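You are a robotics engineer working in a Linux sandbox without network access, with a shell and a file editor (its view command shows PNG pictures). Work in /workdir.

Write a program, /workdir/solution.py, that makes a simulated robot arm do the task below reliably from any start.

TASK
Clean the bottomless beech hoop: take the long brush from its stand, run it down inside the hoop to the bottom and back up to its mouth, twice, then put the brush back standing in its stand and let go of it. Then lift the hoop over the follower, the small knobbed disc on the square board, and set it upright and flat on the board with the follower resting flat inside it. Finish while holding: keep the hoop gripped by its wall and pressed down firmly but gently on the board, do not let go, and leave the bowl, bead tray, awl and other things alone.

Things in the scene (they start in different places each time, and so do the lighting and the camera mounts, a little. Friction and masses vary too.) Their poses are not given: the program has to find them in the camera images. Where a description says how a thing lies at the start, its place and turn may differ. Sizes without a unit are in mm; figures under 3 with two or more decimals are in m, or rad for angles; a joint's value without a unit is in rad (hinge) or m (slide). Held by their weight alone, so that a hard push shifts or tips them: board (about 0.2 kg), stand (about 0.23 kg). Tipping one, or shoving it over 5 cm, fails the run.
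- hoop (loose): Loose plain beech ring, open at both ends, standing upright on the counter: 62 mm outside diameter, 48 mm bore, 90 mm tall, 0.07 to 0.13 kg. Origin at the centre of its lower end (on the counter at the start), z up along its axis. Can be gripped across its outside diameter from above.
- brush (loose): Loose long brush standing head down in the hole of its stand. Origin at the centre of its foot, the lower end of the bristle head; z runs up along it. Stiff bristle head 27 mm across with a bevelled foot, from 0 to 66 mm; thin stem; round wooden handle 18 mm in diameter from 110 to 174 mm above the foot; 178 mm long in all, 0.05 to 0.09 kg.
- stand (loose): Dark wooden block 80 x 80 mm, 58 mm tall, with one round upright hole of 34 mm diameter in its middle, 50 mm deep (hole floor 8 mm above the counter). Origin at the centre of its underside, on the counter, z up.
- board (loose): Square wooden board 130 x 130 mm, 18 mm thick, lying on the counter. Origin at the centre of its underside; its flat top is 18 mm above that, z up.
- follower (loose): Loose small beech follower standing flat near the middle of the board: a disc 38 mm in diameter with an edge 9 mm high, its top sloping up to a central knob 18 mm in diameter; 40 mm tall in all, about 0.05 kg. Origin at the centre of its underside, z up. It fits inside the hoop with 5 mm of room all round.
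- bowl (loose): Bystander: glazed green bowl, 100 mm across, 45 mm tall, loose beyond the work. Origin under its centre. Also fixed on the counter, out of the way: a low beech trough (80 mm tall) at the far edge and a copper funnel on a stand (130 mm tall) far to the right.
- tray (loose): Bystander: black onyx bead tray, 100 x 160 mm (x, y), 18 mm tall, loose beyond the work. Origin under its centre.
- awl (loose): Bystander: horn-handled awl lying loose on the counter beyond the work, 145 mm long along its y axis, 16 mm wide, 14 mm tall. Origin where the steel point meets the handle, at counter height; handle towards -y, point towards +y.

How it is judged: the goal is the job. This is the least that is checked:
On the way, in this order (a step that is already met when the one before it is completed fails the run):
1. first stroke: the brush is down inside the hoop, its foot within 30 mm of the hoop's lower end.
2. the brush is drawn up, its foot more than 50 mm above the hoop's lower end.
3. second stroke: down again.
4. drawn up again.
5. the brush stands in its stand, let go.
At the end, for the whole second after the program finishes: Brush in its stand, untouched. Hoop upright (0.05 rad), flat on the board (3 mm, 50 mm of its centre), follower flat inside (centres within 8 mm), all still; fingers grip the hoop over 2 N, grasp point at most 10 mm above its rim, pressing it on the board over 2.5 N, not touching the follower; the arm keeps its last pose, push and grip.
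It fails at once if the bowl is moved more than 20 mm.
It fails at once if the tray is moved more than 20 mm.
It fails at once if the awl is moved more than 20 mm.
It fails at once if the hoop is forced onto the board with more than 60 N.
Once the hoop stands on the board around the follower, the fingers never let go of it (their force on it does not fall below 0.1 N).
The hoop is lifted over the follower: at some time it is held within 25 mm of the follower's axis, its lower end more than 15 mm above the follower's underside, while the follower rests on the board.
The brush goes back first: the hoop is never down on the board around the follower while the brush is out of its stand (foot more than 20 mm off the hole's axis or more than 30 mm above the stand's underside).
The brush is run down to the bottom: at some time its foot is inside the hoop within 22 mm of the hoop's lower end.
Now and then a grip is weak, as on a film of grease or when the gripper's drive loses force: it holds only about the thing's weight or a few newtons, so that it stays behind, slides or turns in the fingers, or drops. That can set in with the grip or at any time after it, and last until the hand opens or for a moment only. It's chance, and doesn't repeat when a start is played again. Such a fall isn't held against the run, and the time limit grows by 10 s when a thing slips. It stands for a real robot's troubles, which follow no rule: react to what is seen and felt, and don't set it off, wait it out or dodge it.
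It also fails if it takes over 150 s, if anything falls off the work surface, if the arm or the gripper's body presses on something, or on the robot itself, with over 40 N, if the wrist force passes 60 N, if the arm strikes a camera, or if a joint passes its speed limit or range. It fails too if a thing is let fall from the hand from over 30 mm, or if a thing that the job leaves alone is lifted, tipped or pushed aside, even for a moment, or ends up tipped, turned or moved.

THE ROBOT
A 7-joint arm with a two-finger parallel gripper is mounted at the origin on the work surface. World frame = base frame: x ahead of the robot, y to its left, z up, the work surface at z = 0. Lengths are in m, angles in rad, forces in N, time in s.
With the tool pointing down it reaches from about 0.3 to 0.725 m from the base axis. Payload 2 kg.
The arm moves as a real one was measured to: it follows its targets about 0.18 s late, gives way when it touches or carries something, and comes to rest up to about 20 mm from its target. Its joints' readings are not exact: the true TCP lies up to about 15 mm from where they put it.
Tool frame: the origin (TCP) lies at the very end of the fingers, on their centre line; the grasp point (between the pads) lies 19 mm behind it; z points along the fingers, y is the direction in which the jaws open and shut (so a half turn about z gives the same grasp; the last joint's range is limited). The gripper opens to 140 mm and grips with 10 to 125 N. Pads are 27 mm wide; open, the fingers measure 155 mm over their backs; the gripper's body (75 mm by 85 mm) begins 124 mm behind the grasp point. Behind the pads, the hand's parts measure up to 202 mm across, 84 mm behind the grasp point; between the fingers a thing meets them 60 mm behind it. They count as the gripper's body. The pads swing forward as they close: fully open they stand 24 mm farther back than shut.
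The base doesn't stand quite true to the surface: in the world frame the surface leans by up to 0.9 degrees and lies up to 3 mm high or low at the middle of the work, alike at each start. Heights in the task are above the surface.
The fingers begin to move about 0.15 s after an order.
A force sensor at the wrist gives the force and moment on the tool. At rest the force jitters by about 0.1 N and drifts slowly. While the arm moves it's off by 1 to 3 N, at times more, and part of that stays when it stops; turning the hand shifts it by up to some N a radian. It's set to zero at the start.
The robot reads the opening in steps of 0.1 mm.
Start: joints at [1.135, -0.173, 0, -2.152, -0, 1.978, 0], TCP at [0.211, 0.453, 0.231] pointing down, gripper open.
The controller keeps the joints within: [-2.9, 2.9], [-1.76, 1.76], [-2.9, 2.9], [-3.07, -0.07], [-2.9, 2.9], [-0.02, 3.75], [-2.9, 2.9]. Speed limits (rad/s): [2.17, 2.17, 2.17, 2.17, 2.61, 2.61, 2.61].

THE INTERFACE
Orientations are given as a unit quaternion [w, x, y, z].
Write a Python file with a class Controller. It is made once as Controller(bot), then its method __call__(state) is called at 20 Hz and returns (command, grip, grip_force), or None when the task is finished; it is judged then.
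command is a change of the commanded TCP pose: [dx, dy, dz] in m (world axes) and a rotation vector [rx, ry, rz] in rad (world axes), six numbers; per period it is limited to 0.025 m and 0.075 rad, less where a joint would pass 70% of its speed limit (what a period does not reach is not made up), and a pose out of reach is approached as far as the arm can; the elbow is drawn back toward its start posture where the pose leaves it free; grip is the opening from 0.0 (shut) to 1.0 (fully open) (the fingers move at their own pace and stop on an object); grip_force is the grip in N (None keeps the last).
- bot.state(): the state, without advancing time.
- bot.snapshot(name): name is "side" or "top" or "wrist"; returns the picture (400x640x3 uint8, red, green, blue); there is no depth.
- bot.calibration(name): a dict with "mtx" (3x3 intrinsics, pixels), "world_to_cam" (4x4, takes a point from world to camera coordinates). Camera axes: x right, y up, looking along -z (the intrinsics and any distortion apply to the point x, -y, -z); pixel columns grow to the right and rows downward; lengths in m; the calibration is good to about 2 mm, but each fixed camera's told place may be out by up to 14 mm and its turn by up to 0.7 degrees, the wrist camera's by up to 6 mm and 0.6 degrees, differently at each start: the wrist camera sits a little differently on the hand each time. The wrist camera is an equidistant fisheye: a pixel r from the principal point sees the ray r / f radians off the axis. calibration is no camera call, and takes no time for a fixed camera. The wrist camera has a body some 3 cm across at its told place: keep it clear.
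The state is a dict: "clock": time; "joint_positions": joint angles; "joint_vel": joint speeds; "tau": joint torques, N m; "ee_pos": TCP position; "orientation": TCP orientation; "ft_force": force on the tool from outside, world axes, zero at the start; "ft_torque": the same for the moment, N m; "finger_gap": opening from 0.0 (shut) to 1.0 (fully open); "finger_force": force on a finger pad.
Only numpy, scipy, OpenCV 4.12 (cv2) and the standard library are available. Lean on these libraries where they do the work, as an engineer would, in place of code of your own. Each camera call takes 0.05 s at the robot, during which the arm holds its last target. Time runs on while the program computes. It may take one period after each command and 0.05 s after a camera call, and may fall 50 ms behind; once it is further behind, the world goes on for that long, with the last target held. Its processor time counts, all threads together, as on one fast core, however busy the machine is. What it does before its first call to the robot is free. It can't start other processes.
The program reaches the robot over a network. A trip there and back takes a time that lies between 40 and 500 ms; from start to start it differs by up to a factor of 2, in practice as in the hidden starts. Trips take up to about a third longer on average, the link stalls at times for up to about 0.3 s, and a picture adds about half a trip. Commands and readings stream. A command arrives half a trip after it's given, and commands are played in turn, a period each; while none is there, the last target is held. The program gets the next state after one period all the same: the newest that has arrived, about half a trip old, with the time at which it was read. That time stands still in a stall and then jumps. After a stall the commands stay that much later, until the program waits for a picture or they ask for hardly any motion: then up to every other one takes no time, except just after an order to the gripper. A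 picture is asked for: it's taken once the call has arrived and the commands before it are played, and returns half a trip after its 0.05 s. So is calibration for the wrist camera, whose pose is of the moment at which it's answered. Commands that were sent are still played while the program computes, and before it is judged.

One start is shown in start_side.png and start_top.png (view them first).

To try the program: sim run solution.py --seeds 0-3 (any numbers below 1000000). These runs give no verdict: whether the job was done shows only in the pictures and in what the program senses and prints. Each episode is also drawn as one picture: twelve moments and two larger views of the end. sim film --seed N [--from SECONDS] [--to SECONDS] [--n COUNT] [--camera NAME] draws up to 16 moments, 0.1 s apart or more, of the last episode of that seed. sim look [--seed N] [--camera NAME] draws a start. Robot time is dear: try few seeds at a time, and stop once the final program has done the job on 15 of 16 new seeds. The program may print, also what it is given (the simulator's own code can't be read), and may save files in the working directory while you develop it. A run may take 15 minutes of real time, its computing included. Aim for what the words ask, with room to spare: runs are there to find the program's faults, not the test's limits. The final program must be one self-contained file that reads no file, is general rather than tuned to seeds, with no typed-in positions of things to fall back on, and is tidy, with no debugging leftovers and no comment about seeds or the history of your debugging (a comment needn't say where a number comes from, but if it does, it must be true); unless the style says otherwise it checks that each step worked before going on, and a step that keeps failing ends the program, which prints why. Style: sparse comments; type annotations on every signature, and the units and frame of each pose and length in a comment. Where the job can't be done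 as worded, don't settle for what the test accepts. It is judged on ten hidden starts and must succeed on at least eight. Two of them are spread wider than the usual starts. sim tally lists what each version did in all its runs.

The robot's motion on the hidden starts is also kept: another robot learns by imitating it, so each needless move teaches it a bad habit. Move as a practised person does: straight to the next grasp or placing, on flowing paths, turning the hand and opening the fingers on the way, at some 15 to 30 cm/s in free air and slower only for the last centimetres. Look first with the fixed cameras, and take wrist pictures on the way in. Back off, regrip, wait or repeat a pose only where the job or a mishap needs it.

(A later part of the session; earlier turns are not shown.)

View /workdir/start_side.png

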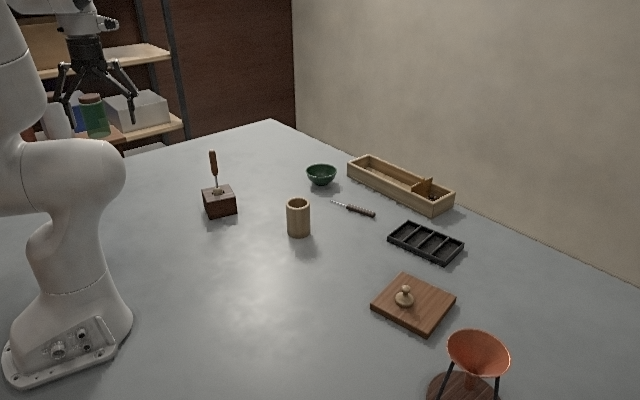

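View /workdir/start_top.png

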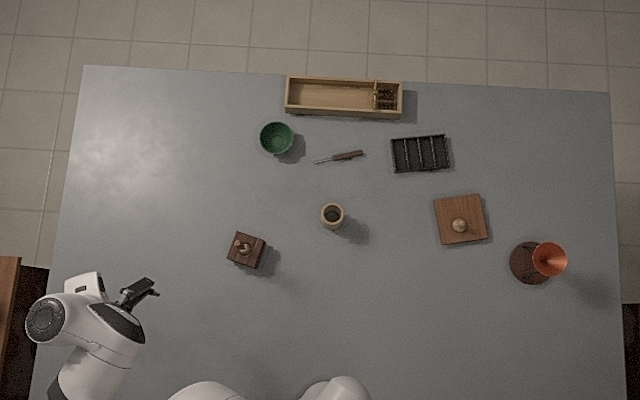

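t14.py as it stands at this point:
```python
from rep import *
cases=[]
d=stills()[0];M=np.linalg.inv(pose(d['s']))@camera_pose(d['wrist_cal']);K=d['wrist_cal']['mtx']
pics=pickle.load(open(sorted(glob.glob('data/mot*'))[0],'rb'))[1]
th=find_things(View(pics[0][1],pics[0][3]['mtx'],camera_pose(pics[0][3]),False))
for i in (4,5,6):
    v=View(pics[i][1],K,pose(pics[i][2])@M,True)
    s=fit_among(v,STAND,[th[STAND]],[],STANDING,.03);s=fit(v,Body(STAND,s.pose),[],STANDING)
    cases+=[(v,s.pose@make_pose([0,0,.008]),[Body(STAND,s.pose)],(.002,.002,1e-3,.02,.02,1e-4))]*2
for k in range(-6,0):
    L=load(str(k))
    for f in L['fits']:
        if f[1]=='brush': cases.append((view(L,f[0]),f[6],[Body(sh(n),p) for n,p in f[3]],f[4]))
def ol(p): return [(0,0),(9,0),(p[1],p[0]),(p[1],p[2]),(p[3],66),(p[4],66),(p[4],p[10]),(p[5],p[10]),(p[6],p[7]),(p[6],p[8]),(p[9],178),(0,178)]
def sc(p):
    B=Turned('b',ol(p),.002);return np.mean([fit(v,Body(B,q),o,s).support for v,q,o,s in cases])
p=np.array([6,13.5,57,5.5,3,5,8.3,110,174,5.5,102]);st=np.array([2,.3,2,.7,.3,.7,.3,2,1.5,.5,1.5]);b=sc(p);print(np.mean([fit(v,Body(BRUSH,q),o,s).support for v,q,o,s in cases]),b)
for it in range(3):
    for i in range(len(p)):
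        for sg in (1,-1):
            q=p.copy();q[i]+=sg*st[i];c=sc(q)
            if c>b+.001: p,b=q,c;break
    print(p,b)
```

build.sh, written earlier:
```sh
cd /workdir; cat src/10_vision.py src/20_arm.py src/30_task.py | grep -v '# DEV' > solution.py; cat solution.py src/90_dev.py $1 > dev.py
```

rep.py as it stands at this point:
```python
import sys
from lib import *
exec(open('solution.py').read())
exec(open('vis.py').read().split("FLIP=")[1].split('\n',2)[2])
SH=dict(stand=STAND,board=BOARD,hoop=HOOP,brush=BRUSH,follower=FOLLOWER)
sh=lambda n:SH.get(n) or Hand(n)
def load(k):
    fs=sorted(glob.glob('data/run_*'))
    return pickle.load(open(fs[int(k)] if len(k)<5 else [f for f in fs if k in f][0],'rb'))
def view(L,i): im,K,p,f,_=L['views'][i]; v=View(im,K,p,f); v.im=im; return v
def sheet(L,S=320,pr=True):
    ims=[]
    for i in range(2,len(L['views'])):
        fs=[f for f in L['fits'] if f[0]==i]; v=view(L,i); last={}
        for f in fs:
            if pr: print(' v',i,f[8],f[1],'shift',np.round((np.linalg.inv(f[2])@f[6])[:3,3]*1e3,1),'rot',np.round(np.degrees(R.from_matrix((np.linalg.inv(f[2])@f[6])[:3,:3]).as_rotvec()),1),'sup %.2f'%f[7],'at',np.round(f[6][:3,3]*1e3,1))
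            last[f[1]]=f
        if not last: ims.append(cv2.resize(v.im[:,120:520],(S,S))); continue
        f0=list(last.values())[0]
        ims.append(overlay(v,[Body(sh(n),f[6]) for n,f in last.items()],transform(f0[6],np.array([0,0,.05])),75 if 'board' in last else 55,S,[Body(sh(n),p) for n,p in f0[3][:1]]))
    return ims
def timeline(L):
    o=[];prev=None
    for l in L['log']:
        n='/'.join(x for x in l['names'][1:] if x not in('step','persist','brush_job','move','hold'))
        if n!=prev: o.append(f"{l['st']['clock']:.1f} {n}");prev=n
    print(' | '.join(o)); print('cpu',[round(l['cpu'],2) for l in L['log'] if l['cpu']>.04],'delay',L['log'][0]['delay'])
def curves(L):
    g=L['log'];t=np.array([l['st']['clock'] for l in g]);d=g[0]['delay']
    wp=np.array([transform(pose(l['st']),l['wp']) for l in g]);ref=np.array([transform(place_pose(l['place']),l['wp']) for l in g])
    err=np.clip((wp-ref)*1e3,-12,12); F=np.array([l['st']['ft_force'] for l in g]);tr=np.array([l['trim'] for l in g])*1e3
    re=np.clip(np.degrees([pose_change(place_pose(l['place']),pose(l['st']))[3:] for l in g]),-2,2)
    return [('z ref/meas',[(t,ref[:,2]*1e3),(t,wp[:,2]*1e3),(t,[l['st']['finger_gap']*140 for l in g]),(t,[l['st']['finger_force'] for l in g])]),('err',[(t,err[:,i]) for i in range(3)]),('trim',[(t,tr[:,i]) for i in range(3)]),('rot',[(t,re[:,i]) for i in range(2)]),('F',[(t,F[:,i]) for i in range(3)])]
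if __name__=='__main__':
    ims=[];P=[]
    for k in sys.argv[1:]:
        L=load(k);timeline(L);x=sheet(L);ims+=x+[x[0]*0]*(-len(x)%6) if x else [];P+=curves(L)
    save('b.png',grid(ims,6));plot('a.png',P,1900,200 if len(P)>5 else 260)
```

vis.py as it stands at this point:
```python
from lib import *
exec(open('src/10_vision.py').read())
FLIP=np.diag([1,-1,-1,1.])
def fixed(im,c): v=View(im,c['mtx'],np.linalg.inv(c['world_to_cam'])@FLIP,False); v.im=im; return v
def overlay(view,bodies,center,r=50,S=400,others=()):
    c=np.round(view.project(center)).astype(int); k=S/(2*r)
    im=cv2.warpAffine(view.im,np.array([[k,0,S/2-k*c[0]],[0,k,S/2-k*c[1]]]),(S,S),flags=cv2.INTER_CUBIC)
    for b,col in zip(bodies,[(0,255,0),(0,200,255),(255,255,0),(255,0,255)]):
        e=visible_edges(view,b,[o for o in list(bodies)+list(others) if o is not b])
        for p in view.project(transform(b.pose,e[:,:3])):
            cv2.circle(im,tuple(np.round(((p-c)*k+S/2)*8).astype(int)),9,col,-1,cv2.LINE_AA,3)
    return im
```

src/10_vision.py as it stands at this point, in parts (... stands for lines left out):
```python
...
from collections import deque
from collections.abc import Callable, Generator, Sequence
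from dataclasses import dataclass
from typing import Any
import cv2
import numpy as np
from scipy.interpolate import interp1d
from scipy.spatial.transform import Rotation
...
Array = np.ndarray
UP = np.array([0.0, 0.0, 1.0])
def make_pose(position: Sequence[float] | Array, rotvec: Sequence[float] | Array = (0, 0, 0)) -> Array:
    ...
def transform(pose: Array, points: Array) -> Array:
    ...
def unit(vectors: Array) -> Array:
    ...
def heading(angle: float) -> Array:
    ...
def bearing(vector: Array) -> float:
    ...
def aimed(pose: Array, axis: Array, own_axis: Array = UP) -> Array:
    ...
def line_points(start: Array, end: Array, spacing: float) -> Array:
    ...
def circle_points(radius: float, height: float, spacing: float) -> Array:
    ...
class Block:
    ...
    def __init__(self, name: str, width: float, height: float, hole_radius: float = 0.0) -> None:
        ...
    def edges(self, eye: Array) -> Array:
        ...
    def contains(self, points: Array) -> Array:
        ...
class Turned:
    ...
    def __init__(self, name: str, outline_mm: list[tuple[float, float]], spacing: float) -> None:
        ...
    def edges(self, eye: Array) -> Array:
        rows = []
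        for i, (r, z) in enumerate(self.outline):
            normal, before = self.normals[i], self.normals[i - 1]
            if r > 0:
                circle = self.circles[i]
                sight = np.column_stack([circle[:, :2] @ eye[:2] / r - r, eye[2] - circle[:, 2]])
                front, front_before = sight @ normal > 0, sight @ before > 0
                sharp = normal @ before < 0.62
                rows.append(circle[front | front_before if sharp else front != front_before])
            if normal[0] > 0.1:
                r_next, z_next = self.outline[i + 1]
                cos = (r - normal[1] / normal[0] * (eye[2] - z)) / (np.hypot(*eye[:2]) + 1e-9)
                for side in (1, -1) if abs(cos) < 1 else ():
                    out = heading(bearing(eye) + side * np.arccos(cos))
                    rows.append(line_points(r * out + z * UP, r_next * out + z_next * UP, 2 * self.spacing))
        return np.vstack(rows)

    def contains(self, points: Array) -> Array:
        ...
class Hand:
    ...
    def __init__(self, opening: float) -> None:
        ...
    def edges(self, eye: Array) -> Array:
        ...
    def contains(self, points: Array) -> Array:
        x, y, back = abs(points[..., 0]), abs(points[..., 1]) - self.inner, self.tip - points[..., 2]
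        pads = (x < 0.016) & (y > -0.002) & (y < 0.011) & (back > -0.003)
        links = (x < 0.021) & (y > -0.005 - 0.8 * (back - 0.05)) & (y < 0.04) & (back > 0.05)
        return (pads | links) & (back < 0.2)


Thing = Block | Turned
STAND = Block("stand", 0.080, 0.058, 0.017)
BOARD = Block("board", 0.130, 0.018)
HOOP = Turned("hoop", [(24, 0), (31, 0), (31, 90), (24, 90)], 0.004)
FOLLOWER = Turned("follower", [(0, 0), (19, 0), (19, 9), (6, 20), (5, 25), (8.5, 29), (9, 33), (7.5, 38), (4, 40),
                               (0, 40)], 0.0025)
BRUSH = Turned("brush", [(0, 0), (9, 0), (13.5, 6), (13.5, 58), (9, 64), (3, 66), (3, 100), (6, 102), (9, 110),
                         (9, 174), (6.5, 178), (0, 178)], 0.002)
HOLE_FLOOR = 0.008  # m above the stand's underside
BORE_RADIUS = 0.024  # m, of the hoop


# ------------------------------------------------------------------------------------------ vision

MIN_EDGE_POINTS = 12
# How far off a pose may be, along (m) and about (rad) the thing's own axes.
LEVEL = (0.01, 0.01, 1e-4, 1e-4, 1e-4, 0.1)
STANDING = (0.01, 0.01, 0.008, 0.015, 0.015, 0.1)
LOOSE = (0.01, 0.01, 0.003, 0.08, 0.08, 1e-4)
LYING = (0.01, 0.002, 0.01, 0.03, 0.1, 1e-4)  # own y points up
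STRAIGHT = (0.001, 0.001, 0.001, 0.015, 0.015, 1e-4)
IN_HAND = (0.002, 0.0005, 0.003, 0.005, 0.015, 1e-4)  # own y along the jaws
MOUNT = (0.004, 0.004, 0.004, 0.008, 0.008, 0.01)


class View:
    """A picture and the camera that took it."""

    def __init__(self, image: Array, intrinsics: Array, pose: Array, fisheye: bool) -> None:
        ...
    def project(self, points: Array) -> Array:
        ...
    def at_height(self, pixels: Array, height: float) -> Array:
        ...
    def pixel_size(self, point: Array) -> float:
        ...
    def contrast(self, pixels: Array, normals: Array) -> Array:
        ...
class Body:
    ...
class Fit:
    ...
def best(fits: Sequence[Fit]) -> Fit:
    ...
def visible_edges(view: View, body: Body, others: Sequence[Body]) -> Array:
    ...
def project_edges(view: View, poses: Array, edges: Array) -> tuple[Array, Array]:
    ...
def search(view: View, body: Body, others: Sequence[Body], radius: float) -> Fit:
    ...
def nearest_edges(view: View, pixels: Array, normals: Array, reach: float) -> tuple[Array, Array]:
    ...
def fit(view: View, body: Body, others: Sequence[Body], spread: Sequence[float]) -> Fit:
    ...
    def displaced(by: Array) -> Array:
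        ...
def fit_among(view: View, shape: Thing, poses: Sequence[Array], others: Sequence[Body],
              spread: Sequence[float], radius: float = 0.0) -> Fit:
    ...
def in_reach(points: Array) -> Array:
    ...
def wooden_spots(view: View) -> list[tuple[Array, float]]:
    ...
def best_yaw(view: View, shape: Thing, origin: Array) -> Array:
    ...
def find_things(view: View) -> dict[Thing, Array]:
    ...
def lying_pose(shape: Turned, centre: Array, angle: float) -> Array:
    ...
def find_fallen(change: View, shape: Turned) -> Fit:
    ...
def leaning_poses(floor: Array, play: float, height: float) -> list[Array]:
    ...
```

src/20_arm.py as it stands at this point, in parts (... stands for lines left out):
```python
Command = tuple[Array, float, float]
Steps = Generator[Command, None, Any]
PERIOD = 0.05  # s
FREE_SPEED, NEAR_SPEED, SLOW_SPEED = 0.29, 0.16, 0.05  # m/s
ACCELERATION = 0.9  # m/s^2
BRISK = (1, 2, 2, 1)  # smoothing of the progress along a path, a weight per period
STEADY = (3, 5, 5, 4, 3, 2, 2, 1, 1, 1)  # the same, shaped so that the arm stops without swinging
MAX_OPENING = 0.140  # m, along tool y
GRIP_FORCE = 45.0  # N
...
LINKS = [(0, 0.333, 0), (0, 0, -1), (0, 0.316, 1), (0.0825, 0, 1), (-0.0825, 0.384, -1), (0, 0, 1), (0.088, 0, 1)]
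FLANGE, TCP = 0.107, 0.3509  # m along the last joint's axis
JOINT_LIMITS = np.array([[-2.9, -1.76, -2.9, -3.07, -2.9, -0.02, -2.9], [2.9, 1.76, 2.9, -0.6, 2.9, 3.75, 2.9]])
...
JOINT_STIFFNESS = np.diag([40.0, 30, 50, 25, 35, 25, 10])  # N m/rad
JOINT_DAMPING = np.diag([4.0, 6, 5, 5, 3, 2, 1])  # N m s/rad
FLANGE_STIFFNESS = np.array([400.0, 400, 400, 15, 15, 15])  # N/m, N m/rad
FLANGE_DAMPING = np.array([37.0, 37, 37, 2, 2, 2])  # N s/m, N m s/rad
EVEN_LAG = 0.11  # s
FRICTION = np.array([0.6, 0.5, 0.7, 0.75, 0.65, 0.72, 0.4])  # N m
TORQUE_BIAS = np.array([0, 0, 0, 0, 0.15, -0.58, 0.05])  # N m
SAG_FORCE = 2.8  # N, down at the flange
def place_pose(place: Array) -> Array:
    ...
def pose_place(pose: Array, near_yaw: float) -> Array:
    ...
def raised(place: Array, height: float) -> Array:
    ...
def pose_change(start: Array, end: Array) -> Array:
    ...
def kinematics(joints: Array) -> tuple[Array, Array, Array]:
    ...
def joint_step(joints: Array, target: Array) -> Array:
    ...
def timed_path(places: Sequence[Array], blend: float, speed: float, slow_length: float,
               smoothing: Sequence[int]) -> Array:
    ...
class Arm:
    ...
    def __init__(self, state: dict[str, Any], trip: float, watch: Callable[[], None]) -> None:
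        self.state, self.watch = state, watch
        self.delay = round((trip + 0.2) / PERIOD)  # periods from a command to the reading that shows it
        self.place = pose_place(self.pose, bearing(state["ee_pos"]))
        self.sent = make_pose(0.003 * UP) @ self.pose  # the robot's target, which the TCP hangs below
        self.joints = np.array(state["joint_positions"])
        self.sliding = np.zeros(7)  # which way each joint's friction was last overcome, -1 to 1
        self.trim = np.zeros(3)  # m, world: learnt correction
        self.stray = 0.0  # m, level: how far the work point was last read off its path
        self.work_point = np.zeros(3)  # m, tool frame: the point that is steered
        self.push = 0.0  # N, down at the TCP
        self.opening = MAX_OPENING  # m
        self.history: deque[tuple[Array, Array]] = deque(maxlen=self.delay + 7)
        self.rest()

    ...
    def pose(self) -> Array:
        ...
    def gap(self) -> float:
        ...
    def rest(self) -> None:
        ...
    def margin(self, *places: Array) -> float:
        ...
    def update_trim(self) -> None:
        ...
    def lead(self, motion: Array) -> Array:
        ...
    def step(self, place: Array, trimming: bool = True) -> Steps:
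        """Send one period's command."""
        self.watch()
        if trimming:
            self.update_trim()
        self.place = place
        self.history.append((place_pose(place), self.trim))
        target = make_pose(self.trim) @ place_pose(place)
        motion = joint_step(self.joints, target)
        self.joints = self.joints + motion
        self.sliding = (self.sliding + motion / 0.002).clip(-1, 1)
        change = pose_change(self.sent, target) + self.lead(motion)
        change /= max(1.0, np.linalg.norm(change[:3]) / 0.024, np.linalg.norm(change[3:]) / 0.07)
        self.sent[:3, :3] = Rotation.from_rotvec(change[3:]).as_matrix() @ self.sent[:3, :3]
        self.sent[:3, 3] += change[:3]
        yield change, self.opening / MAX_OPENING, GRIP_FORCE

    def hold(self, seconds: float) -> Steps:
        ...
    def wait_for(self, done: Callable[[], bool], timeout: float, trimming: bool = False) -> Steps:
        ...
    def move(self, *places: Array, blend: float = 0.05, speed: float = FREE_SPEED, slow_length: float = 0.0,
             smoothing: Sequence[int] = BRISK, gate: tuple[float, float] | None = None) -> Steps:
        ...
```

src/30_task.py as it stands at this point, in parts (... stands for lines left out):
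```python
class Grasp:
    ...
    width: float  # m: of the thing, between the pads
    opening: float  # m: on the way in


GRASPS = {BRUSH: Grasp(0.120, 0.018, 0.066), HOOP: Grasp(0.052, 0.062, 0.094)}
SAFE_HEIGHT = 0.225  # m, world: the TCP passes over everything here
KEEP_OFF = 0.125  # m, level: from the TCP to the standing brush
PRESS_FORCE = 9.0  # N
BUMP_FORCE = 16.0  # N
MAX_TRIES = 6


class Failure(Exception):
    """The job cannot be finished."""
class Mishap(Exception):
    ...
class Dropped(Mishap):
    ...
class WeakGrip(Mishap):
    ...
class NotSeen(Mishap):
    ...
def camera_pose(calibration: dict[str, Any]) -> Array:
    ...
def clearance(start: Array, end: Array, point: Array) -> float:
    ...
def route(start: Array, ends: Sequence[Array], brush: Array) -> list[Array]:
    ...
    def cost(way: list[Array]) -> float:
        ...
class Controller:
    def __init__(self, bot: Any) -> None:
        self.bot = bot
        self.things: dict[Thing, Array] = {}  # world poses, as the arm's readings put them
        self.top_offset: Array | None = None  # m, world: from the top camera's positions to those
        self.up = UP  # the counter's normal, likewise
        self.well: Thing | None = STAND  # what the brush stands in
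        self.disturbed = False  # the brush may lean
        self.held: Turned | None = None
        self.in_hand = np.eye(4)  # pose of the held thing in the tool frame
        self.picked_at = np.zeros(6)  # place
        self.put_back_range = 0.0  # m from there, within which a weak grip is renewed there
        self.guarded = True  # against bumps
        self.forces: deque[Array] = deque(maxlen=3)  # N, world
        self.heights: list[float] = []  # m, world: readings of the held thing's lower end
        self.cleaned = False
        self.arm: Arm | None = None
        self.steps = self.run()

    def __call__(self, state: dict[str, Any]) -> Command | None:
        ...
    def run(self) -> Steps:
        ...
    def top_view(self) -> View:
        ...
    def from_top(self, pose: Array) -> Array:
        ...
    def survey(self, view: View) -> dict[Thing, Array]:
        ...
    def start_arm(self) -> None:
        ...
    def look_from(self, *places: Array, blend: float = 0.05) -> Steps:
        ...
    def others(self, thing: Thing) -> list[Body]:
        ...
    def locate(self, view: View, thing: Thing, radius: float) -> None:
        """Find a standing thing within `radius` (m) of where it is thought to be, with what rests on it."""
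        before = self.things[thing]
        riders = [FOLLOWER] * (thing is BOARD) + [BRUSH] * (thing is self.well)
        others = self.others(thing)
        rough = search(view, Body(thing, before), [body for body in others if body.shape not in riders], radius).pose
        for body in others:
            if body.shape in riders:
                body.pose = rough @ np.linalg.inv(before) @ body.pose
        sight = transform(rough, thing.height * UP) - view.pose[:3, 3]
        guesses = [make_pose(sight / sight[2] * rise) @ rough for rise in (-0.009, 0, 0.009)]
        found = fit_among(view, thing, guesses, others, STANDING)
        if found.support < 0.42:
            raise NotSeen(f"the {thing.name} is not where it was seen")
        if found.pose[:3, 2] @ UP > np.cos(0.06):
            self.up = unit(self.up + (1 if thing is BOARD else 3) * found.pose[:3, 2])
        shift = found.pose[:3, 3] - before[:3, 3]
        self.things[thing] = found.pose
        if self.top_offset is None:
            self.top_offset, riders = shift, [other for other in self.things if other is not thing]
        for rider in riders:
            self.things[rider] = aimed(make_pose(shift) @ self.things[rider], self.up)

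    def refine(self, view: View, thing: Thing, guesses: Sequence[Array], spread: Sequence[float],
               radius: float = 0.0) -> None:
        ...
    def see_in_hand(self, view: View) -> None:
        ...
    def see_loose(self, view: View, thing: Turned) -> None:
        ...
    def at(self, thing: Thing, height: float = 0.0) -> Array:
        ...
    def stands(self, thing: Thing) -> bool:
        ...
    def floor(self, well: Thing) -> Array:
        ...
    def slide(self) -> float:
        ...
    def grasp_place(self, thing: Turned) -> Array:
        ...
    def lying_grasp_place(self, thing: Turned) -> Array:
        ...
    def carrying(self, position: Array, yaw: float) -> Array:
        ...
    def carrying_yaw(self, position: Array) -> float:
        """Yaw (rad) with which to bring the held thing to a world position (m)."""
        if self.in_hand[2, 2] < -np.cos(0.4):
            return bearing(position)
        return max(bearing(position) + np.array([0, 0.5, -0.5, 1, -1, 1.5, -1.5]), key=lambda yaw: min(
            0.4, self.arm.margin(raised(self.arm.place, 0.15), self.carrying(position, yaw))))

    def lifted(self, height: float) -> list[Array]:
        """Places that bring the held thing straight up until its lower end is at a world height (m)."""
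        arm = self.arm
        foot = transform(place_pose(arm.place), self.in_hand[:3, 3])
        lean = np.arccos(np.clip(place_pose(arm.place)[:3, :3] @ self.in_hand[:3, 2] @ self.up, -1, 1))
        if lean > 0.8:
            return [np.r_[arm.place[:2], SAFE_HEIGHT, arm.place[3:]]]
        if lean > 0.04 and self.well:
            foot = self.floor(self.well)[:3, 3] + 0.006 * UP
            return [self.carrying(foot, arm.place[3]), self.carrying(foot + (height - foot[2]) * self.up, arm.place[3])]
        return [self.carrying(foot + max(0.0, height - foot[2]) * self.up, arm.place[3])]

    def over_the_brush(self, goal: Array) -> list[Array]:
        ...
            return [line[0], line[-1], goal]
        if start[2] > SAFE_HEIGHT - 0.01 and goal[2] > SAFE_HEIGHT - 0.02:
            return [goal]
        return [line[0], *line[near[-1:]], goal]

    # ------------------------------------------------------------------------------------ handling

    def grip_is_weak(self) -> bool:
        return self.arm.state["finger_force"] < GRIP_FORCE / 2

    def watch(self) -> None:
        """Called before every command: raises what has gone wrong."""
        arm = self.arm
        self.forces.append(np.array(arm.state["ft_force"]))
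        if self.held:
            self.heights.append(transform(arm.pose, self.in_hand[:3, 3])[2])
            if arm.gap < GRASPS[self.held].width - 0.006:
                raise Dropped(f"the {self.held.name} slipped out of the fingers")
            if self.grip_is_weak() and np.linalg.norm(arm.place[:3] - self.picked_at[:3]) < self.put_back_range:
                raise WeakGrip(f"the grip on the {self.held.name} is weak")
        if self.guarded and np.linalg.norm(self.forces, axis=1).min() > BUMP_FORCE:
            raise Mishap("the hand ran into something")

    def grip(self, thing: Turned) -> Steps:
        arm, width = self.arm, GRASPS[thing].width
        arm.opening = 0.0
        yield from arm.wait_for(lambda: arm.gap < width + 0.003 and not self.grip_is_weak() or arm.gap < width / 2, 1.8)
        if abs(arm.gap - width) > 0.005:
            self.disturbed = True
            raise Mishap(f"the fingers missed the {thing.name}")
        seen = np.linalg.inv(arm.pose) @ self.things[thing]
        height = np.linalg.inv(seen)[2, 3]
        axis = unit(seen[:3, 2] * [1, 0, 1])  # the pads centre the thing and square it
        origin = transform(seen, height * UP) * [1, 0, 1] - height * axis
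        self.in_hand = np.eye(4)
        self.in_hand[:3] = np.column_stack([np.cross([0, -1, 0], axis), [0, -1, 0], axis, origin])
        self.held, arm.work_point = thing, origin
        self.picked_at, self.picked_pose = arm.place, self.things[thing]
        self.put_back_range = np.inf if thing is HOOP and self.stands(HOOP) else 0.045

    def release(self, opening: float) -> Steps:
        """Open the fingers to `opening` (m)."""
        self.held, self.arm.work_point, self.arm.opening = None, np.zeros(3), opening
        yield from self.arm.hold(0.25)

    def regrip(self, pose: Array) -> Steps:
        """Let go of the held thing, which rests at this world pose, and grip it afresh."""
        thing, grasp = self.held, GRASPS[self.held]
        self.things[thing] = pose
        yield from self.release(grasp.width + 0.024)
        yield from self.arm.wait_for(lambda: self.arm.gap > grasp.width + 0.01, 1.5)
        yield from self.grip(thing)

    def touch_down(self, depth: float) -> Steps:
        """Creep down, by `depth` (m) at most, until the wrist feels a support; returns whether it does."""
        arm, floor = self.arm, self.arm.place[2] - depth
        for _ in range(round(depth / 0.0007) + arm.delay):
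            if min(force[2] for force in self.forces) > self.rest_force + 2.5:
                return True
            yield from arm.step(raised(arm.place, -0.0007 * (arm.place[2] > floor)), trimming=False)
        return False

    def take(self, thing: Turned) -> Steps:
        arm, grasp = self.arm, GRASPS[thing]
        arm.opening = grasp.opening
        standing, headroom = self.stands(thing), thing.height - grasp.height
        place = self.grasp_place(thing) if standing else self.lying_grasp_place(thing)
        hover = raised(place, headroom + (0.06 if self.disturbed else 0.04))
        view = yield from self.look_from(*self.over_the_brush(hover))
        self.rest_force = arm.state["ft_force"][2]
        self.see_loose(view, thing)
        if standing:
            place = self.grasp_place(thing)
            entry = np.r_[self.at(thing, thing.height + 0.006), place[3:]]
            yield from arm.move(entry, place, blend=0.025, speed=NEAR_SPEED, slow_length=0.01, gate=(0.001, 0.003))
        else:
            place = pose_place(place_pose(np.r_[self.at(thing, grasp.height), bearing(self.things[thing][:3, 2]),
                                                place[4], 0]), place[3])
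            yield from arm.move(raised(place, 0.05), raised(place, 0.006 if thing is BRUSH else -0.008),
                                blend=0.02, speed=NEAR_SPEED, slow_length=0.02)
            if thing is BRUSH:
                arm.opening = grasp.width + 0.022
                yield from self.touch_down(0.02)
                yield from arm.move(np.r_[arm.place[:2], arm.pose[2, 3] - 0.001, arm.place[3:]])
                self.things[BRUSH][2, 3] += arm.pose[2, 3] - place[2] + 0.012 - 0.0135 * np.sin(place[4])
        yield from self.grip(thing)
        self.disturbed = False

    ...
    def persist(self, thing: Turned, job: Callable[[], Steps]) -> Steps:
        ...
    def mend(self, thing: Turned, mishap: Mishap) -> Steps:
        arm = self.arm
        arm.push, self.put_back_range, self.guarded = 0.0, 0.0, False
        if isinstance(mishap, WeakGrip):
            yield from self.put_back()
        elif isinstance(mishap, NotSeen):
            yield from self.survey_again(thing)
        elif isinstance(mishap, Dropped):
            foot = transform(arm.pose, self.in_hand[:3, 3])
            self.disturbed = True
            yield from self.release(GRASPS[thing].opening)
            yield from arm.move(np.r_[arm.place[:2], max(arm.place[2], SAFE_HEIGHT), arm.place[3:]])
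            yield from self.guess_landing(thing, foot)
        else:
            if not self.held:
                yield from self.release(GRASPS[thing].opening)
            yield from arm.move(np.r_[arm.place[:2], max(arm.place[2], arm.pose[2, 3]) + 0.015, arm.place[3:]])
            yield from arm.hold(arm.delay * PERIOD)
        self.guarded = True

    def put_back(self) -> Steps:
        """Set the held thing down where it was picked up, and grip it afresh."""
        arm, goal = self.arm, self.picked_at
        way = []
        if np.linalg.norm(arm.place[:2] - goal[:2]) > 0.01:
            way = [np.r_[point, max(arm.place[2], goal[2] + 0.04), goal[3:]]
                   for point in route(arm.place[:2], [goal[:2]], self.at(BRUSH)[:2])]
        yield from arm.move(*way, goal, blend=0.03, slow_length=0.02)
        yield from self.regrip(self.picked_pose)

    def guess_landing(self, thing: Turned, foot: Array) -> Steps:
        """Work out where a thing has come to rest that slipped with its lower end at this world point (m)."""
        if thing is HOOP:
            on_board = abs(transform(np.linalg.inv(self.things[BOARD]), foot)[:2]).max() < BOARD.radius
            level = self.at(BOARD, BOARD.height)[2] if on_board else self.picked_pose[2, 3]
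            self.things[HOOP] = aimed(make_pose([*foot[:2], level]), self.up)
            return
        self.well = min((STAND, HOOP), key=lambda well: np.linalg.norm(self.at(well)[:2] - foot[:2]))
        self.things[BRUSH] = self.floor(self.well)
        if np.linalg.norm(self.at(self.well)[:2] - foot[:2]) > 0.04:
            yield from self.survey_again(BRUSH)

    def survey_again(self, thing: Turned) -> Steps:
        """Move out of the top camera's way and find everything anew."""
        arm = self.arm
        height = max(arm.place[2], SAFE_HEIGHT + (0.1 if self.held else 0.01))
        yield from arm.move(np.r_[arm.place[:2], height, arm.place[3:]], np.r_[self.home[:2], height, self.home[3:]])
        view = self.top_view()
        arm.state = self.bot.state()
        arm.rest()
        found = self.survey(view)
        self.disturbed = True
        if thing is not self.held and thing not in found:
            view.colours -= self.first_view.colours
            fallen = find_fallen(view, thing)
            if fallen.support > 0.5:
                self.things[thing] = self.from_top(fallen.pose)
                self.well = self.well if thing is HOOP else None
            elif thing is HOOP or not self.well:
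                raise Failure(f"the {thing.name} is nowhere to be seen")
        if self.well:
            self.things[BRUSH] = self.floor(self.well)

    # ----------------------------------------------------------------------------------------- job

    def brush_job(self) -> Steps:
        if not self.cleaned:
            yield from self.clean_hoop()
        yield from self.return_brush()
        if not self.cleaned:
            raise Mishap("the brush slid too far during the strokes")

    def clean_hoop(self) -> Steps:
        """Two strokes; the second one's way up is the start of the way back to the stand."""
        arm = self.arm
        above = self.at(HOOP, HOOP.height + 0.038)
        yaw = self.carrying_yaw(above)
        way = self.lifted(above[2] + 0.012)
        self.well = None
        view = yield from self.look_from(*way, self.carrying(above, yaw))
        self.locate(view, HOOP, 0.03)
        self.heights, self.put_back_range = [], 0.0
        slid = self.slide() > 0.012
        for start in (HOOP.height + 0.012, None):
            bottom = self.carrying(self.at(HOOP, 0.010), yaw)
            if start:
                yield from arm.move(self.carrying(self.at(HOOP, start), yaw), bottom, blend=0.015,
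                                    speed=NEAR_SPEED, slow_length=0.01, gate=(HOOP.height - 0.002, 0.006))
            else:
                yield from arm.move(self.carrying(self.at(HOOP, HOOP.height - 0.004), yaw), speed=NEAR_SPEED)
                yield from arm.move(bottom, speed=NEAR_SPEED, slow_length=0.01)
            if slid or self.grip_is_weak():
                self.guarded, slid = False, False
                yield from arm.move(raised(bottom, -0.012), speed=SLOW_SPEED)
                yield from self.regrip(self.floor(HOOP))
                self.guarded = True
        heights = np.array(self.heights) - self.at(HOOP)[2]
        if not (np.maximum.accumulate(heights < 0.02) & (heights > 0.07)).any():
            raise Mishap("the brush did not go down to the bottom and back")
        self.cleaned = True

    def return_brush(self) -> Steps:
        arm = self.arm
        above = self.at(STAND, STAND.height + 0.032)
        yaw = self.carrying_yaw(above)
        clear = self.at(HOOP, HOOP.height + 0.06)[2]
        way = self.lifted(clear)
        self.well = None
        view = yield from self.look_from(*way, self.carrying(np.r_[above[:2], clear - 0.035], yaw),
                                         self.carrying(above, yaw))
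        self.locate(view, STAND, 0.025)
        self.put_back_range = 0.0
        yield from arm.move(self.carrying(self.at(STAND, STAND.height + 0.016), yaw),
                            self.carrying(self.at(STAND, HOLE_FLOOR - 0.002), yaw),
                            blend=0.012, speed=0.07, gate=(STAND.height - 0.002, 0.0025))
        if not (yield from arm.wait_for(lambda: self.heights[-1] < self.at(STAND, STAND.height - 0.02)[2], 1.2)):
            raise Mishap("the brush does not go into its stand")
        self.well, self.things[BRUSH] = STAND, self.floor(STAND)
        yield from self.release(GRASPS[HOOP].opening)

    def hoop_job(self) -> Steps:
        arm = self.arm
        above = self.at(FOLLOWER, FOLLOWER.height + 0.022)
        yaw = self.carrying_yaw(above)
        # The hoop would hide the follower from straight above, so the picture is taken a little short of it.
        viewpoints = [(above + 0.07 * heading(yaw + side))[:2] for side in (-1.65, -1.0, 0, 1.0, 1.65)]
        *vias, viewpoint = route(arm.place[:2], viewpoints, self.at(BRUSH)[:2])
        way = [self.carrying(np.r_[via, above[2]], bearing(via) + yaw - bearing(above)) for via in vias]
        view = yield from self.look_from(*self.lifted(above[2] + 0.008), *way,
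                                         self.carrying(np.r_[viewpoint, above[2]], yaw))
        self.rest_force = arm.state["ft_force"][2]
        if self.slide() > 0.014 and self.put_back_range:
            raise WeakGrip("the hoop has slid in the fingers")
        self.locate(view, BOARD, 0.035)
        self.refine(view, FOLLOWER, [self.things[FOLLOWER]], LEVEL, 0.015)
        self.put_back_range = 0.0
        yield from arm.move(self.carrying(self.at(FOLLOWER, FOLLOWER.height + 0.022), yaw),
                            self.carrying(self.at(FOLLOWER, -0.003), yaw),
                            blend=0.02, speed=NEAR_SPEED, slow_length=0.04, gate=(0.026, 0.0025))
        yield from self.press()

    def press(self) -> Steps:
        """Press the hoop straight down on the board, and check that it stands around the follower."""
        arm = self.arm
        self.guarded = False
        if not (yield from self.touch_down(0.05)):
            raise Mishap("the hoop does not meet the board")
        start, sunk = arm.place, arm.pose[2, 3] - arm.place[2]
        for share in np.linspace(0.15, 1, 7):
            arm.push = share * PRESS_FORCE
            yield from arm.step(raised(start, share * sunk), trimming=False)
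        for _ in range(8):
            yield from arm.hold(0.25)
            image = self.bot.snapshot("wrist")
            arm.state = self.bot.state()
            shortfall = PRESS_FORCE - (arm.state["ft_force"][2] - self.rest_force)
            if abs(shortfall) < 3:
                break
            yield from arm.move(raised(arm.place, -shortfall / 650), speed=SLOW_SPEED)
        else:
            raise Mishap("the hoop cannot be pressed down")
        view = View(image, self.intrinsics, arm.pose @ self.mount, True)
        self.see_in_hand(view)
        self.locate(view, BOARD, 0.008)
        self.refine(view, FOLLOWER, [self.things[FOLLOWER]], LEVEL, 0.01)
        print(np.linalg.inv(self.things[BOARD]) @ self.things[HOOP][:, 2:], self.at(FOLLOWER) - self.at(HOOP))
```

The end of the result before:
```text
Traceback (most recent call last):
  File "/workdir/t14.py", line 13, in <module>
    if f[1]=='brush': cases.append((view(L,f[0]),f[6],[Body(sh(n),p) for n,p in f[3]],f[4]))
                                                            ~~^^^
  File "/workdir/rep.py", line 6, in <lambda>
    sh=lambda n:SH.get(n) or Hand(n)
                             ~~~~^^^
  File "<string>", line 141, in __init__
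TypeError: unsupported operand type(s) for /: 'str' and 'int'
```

```bash
cd /workdir; sed -i 's/follower=FOLLOWER/follower=FOLLOWER,foll=FOLLOWER/' rep.py; python3 t14.py
```

```text
0.6619886297771287 0.6933704167058014
[  8.   13.8  57.    5.5   3.3   4.3   8.3 112.  175.5   5.5 102. ] 0.7283336851609615
[  8.   14.1  57.    5.5   3.3   4.3   8.3 112.  175.5   5.5 102. ] 0.7315807550592859
[  8.   14.1  57.    5.5   3.3   4.3   8.3 112.  175.5   5.5 102. ] 0.7315807550592859
```

```bash
cd /workdir; python3 - <<'E'
import re
def sub(s,a,b):
    assert s.count(a)==1,(s.count(a),a); return s.replace(a,b)
def between(s,a,b,new):
    i=s.index(a); j=s.index(b,i) if b else len(s); return s[:i]+new+s[j:]
s=open('src/10_vision.py').read()
s=between(s,'BRUSH = Turned','HOLE_FLOOR','''BRUSH = Turned("brush", [(0, 0), (9, 0), (13.5, 6), (13.5, 57), (5.5, 66), (3.3, 66), (3.3, 102), (4.3, 102),
                         (8.3, 112), (8.3, 175), (5.5, 178), (0, 178)], 0.002)
''')
s=sub(s,"sharp = normal @ before < 0.62","sharp = normal @ before < 0.72")
s=sub(s,"STRAIGHT = (0.001, 0.001, 0.001, 0.015, 0.015, 1e-4)","SEATED = (0.001, 0.001, 0.001, 0.01, 0.01, 1e-4)")
s=sub(s,"IN_HAND = (0.002, 0.0005, 0.003, 0.005, 0.015, 1e-4)","IN_HAND = (0.002, 0.0005, 0.002, 0.005, 0.01, 1e-4)")
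open('src/10_vision.py','w').write(s)
s=open('src/20_arm.py').read()
s=sub(s,"        self.opening = MAX_OPENING  # m\n","        self.opening = MAX_OPENING  # m\n        self.grip_force = GRIP_FORCE\n")
s=sub(s,"MAX_OPENING, GRIP_FORCE\n","MAX_OPENING, self.grip_force\n")
open('src/20_arm.py','w').write(s)
s=open('src/30_task.py').read()
s=s.replace("STRAIGHT","SEATED").replace("PRESS_FORCE = 9.0","PRESS_FORCE = 11.0")
s=sub(s,'''        self.heights: list[float] = []  # m, world: readings of the held thing's lower end
        self.cleaned = False
''','''        self.squeezes: deque[float] = deque(maxlen=3)  # N, on a pad
        self.rest_force = 0.0  # N, up: the wrist's reading in free air
        self.strokes, self.at_bottom = 0, False
''')
s=sub(s,"        self.picked_at = np.zeros(6)  # place\n","        self.picked_at, self.picked_pose = np.zeros(6), np.eye(4)  # the hand's place, the thing's world pose\n")
s=sub(s,"        self.watch()\n        view =","        self.watch()\n        self.rest_force = self.arm.state[\"ft_force\"][2]\n        view =")
s=s.replace('        self.rest_force = arm.state["ft_force"][2]\n','')
s=sub(s,'''        return max(bearing(position) + np.array([0, 0.5, -0.5, 1, -1, 1.5, -1.5]), key=lambda yaw: min(
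            0.4, self.arm.margin(raised(self.arm.place, 0.15), self.carrying(position, yaw))))
''','''
        def room(yaw: float) -> float:
            joints = self.arm.margin(raised(self.arm.place, 0.15), self.carrying(position, yaw))
            brush = clearance(position[:2], (position - 0.25 * heading(yaw))[:2], self.at(BRUSH)[:2])
            return min(0.4, joints, np.inf if self.held is BRUSH else 5 * (brush - 0.07))

        return max(bearing(position) + np.array([0, 0.5, -0.5, 1, -1, 1.5, -1.5]), key=room)
''')
s=sub(s,"if lean > 0.04 and self.well:","if lean > 0.04 and self.held is BRUSH and self.well:")
s=between(s,"    def grip_is_weak","    def grip(",'''    def grip_is_weak(self) -> bool:
        return max(self.squeezes) < 0.4 * GRIP_FORCE

    def foot(self) -> Array:
        """World position (m) of the held thing's lower end, as last read."""
        return transform(self.arm.pose, self.in_hand[:3, 3])

    def watch(self) -> None:
        """Called before every command: counts the strokes, and raises what has gone wrong."""
        arm = self.arm
        self.forces.append(np.array(arm.state["ft_force"]))
        self.squeezes.append(arm.state["finger_force"])
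        if self.held and arm.gap < GRASPS[self.held].width - 0.006:
            raise Dropped(f"the {self.held.name} slipped out of the fingers")
        if self.held is BRUSH:
            x, y, height = transform(np.linalg.inv(self.things[HOOP]), self.foot())
            if np.hypot(x, y) < BORE_RADIUS and height < 0.02:
                self.at_bottom = True
            elif self.at_bottom and height > 0.07:
                self.strokes, self.at_bottom = self.strokes + 1, False
        if self.held and self.grip_is_weak():
            arm.grip_force = 120.0
            if np.linalg.norm(arm.place[:3] - self.picked_at[:3]) < self.put_back_range:
                raise WeakGrip(f"the grip on the {self.held.name} is weak")
        if self.guarded and np.linalg.norm(self.forces, axis=1).min() > BUMP_FORCE:
            raise Mishap("the hand ran into something")

''')
s=between(s,"        yield from arm.wait_for(lambda: arm.gap < width + 0.003","        seen =",'''        yield from arm.wait_for(lambda: arm.gap < width + 0.003 and self.squeezes[-1] > 1 or arm.gap < width / 2, 1.8)
        if abs(arm.gap - width) > 0.005:
            raise NotSeen(f"the fingers missed the {thing.name}")
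        self.squeezes.append(GRIP_FORCE)
''')
s=sub(s,"self.arm.opening = None, np.zeros(3), opening\n","self.arm.opening = None, np.zeros(3), opening\n        self.arm.grip_force = GRIP_FORCE\n")
s=between(s,"    def regrip","    def touch_down","")
s=between(s,"        if isinstance(mishap, WeakGrip)","    def guess_landing",'''        if isinstance(mishap, WeakGrip):
            yield from self.regrip(thing)
        elif isinstance(mishap, Dropped):
            foot, self.disturbed, self.at_bottom = self.foot(), True, False
            yield from self.release(GRASPS[thing].opening)
            yield from self.guess_landing(thing, foot)
        else:
            if not self.held:
                yield from self.release(GRASPS[thing].opening)
            if isinstance(mishap, NotSeen):
                yield from self.survey_again(thing)
            else:
                yield from arm.move(np.r_[arm.place[:2], max(arm.place[2], arm.pose[2, 3]) + 0.015, arm.place[3:]])
                yield from arm.hold(arm.delay * PERIOD)
        self.guarded = True

    def regrip(self, thing: Turned) -> Steps:
        """Set the held thing down where it was picked up, and grip it afresh."""
        arm, goal, width = self.arm, self.picked_at, GRASPS[thing].width
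        way = []
        if thing is HOOP and np.linalg.norm(arm.place[:2] - goal[:2]) > 0.01:
            way = [np.r_[point, max(arm.place[2], goal[2] + 0.04), goal[3:]]
                   for point in route(arm.place[:2], [goal[:2]], self.at(BRUSH)[:2])]
        yield from arm.move(*way, raised(goal, max(0.0, self.slide())), blend=0.03, slow_length=0.02)
        self.things[thing] = self.picked_pose
        yield from self.release(width + 0.024)
        yield from arm.move(goal, speed=NEAR_SPEED)
        yield from arm.wait_for(lambda: arm.gap > width + 0.01, 1.5)
        yield from self.grip(thing)

''')
s=between(s,"    def brush_job","    def hoop_job",'''    def brush_job(self) -> Steps:
        if self.strokes + self.at_bottom < 2:
            yield from self.clean_hoop()
        yield from self.return_brush()
        if self.strokes < 2:
            raise Mishap("the brush has not made two full strokes")

    def clean_hoop(self) -> Steps:
        """The strokes still to do; the last one's way up is the start of the way back to the stand."""
        arm = self.arm
        above = self.at(HOOP, HOOP.height + 0.038)
        yaw = self.carrying_yaw(above)
        view = yield from self.look_from(*self.lifted(above[2] + 0.012), self.carrying(above, yaw))
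        self.locate(view, HOOP, 0.03)
        entry, mouth, bottom = (self.carrying(self.at(HOOP, height), yaw)
                                for height in (HOOP.height + 0.012, HOOP.height - 0.004, 0.010))
        self.well, self.picked_pose, self.put_back_range = HOOP, self.floor(HOOP), 0.0
        self.picked_at = raised(bottom, -0.010 - self.slide())
        for stroke in range(2 - self.strokes):
            if stroke:
                yield from arm.move(mouth, speed=NEAR_SPEED)
                yield from arm.move(bottom, speed=NEAR_SPEED, slow_length=0.01)
            else:
                yield from arm.move(entry, bottom, blend=0.015, speed=NEAR_SPEED, slow_length=0.01,
                                    gate=(HOOP.height - 0.002, 0.006))
            if self.slide() > 0.014 or self.grip_is_weak():
                raise WeakGrip("the brush does not sit firmly in the fingers")

    def return_brush(self) -> Steps:
        arm = self.arm
        above = self.at(STAND, STAND.height + 0.032)
        yaw = self.carrying_yaw(above)
        clear, slide = self.at(HOOP, HOOP.height + 0.06)[2], self.slide()
        view = yield from self.look_from(*self.lifted(clear), self.carrying(np.r_[above[:2], clear - 0.035], yaw),
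                                         self.carrying(above, yaw))
        if self.slide() > slide + 0.025:  # the brush may not have come all the way up between the strokes
            self.strokes = min(self.strokes, 1)
        self.locate(view, STAND, 0.025)
        self.put_back_range = 0.0
        yield from arm.move(self.carrying(self.at(STAND, STAND.height + 0.016), yaw),
                            self.carrying(self.at(STAND, HOLE_FLOOR), yaw),
                            blend=0.012, speed=0.07, slow_length=0.008, gate=(STAND.height - 0.002, 0.003))
        if not (yield from arm.wait_for(lambda: self.foot()[2] < self.at(STAND, STAND.height - 0.015)[2], 1.2)):
            raise Mishap("the brush does not go into its stand")
        self.well, self.things[BRUSH] = STAND, self.floor(STAND)
        yield from self.release(GRASPS[HOOP if self.strokes >= 2 else BRUSH].opening)

''')
s=sub(s,"riders = [FOLLOWER] * (thing is BOARD) + [BRUSH] * (thing is self.well)","riders = [FOLLOWER] * (thing is BOARD) + [BRUSH] * (thing is self.well and self.held is not BRUSH)")
s=sub(s,"        if self.well:\n            self.things[BRUSH]","        if self.well and self.held is not BRUSH:\n            self.things[BRUSH]")
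s=between(s,"            shortfall = PRESS",None,'''            shortfall = PRESS_FORCE - (arm.state["ft_force"][2] - self.rest_force)
            if abs(shortfall) < 5:
                break
            for _ in range(8):
                yield from arm.step(raised(arm.place, -shortfall / 650 / 8), trimming=False)  # about 650 N/m
        else:
            raise Mishap("the hoop cannot be pressed down")
        view = View(image, self.intrinsics, arm.pose @ self.mount, True)
        self.see_in_hand(view)
        self.locate(view, BOARD, 0.008)
        self.refine(view, FOLLOWER, [self.things[FOLLOWER]], LEVEL, 0.008)
        x, y, gap = transform(np.linalg.inv(self.things[FOLLOWER]), self.at(HOOP))
        print(f"{x:.4f} {y:.4f} {gap:.4f} {PRESS_FORCE - shortfall:.1f}")
        if np.hypot(x, y) > 0.008 or gap > 0.009:
            raise Mishap("the hoop does not stand around the follower")
''')
open('src/30_task.py','w').write(s)
E
cat > inj.sh <<'E'
# usage: inj.sh seed phase ticks_after open_ticks
cat > /workdir/src/_inj.py <<F
_c=dict(n=0)
def INJECT(s,names,r):
    if '$2' in '/'.join(names) or _c['n']: _c['n']+=1
    if $3<_c['n']<=$3+$4 and s.held: return r[0],(GRASPS[s.held].width+${5:-0.006})/.14,r[2]
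    return r
F
sh /workdir/build.sh src/_inj.py; sim run dev.py --seeds $1 | grep -v '^1 run\|printed'
E
sh inj.sh 8 clean_hoop/move 22 6; python3 rep.py -1
```

View /workdir/pics/b.png

```text
seed 8: ran (45.3 s, 0.28 s of it while the program computed)
  peaks (forces smoothed over 0.04 s; joint_speed as a share of its limit): {'wrist_N': 11.1, 'joint_speed': 0.28}
    -0.0007 0.0007 0.0117 10.9
    36.3 s: the hoop does not stand around the follower.
    -0.0039 0.0016 0.0049 10.9
    log 1160.537
seed 8 drawn, picture: /workdir/pics/film_26_8.png
2.0 take/look_from | 6.5 take | 7.5 take/wait_for | 7.6 take | 7.8 take/grip/wait_for | 8.7 clean_hoop/look_from | 12.7 clean_hoop | 15.8 return_brush/look_from | 19.8 return_brush | 20.1 return_brush/wait_for | 20.8 return_brush | 21.8 return_brush/wait_for | 22.0 return_brush/release | 22.3 take/look_from | 26.1 take | 27.0 take/grip/wait_for | 28.0 hoop_job/look_from | 32.3 hoop_job | 34.0 hoop_job/press/touch_down | 34.9 hoop_job/press | 36.3 mend | 37.5 hoop_job/look_from | 39.8 hoop_job | 41.5 hoop_job/press/touch_down | 42.3 hoop_job/press | 43.7 
cpu [0.15, 0.07, 0.06, 0.05, 0.07, 0.2, 0.07, 0.17, 0.08] delay 15
 v 2 locate* stand shift [-1.8  2.6  7.1] rot [-0.5  0.2  0.6] sup 0.83 at [619.9 -99.9   7.1]
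 v 2 see_loose brush shift [0.8 0.4 0.2] rot [-0.6  1.1 -0. ] sup 0.58 at [619.6 -99.   15.2]
 v 3 see_in_hand brush shift [-0.9  0.1  1. ] rot [-0.   0.4  0. ] sup 0.64 at [576.8 293.7 135.7]
 v 3 locate* hoop shift [ 1.3 -0.8 -9. ] rot [-0.8 -0.8  0. ] sup 0.79 at [584.3 298.5  -1.9]
 v 4 see_in_hand brush shift [-2.7  0.1  0.3] rot [ 0.1 -0.1 -0. ] sup 0.72 at [613.6 -98.2  96.1]
 v 4 locate* stand shift [-0.1 -0.2  0.9] rot [-0.4  0.2 -0.3] sup 0.81 at [ 620.1 -100.1    8. ]
 v 5 locate* hoop shift [-0.4 -0.8  3.4] rot [ 0.1 -0.5 -0.1] sup 0.74 at [582.1 299.5   1.5]
 v 6 see_in_hand hoop shift [-0.8  0.4  1.9] rot [ 0.  -0.4  0. ] sup 0.53 at [ 516.5 -195.    87.3]
 v 6 see_in_hand* hoop shift [-0.8  0.4 17.9] rot [ 0.  -0.4  0. ] sup 0.53 at [ 516.5 -195.    87.3]
 v 6 locate* board shift [-0.1  1.   0. ] rot [ 0.3 -0.2  0.6] sup 0.82 at [ 511.7 -263.1    7.1]
 v 6 refine* follower shift [-0.2  1.  -0. ] rot [ 0.  0. -0.] sup 0.66 at [ 490.5 -262.5   25.1]
 v 7 see_in_hand hoop shift [0.1 0.2 1.1] rot [ 0.1 -0.   0. ] sup 0.71 at [ 491.8 -261.4   27.8]
 v 7 locate* board shift [ 0.2  0.8 -9. ] rot [-0.  -0.3 -0. ] sup 0.84 at [ 510.2 -260.9   -1.8]
 v 7 refine* follower shift [ 3.2 -2.7 -0. ] rot [0. 0. 0.] sup 0.54 at [ 492.8 -262.    16.2]
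 v 8 see_in_hand hoop shift [-0.3  0.1  0.3] rot [ 0.1 -0.1  0. ] sup 0.60 at [ 454.1 -321.6   80.2]
 v 8 see_in_hand* hoop shift [-0.3  0.1 16.3] rot [ 0.1 -0.1  0. ] sup 0.60 at [ 454.1 -321.6   80.2]
 v 8 locate* board shift [-2.3  1.   7.5] rot [-0.1  0.2  0.1] sup 0.85 at [ 509.5 -262.4    5.6]
 v 8 refine* follower shift [-2.8  3.1  0. ] rot [ 0. -0. -0.] sup 0.54 at [ 488.5 -261.3   23.6]
 v 9 see_in_hand hoop shift [ 0.3 -0.  -0.2] rot [ 0. -0.  0.] sup 0.70 at [ 490.1 -258.8   27.9]
 v 9 locate* board shift [ 0.5 -0.7 -0.5] rot [-0.  -0.5 -0.2] sup 0.87 at [ 510.2 -261.4    5.1]
 v 9 refine* follower shift [ 5.2 -0.3 -0.1] rot [ 0.  0. -0.] sup 0.49 at [ 494.3 -259.2   23.1]
```

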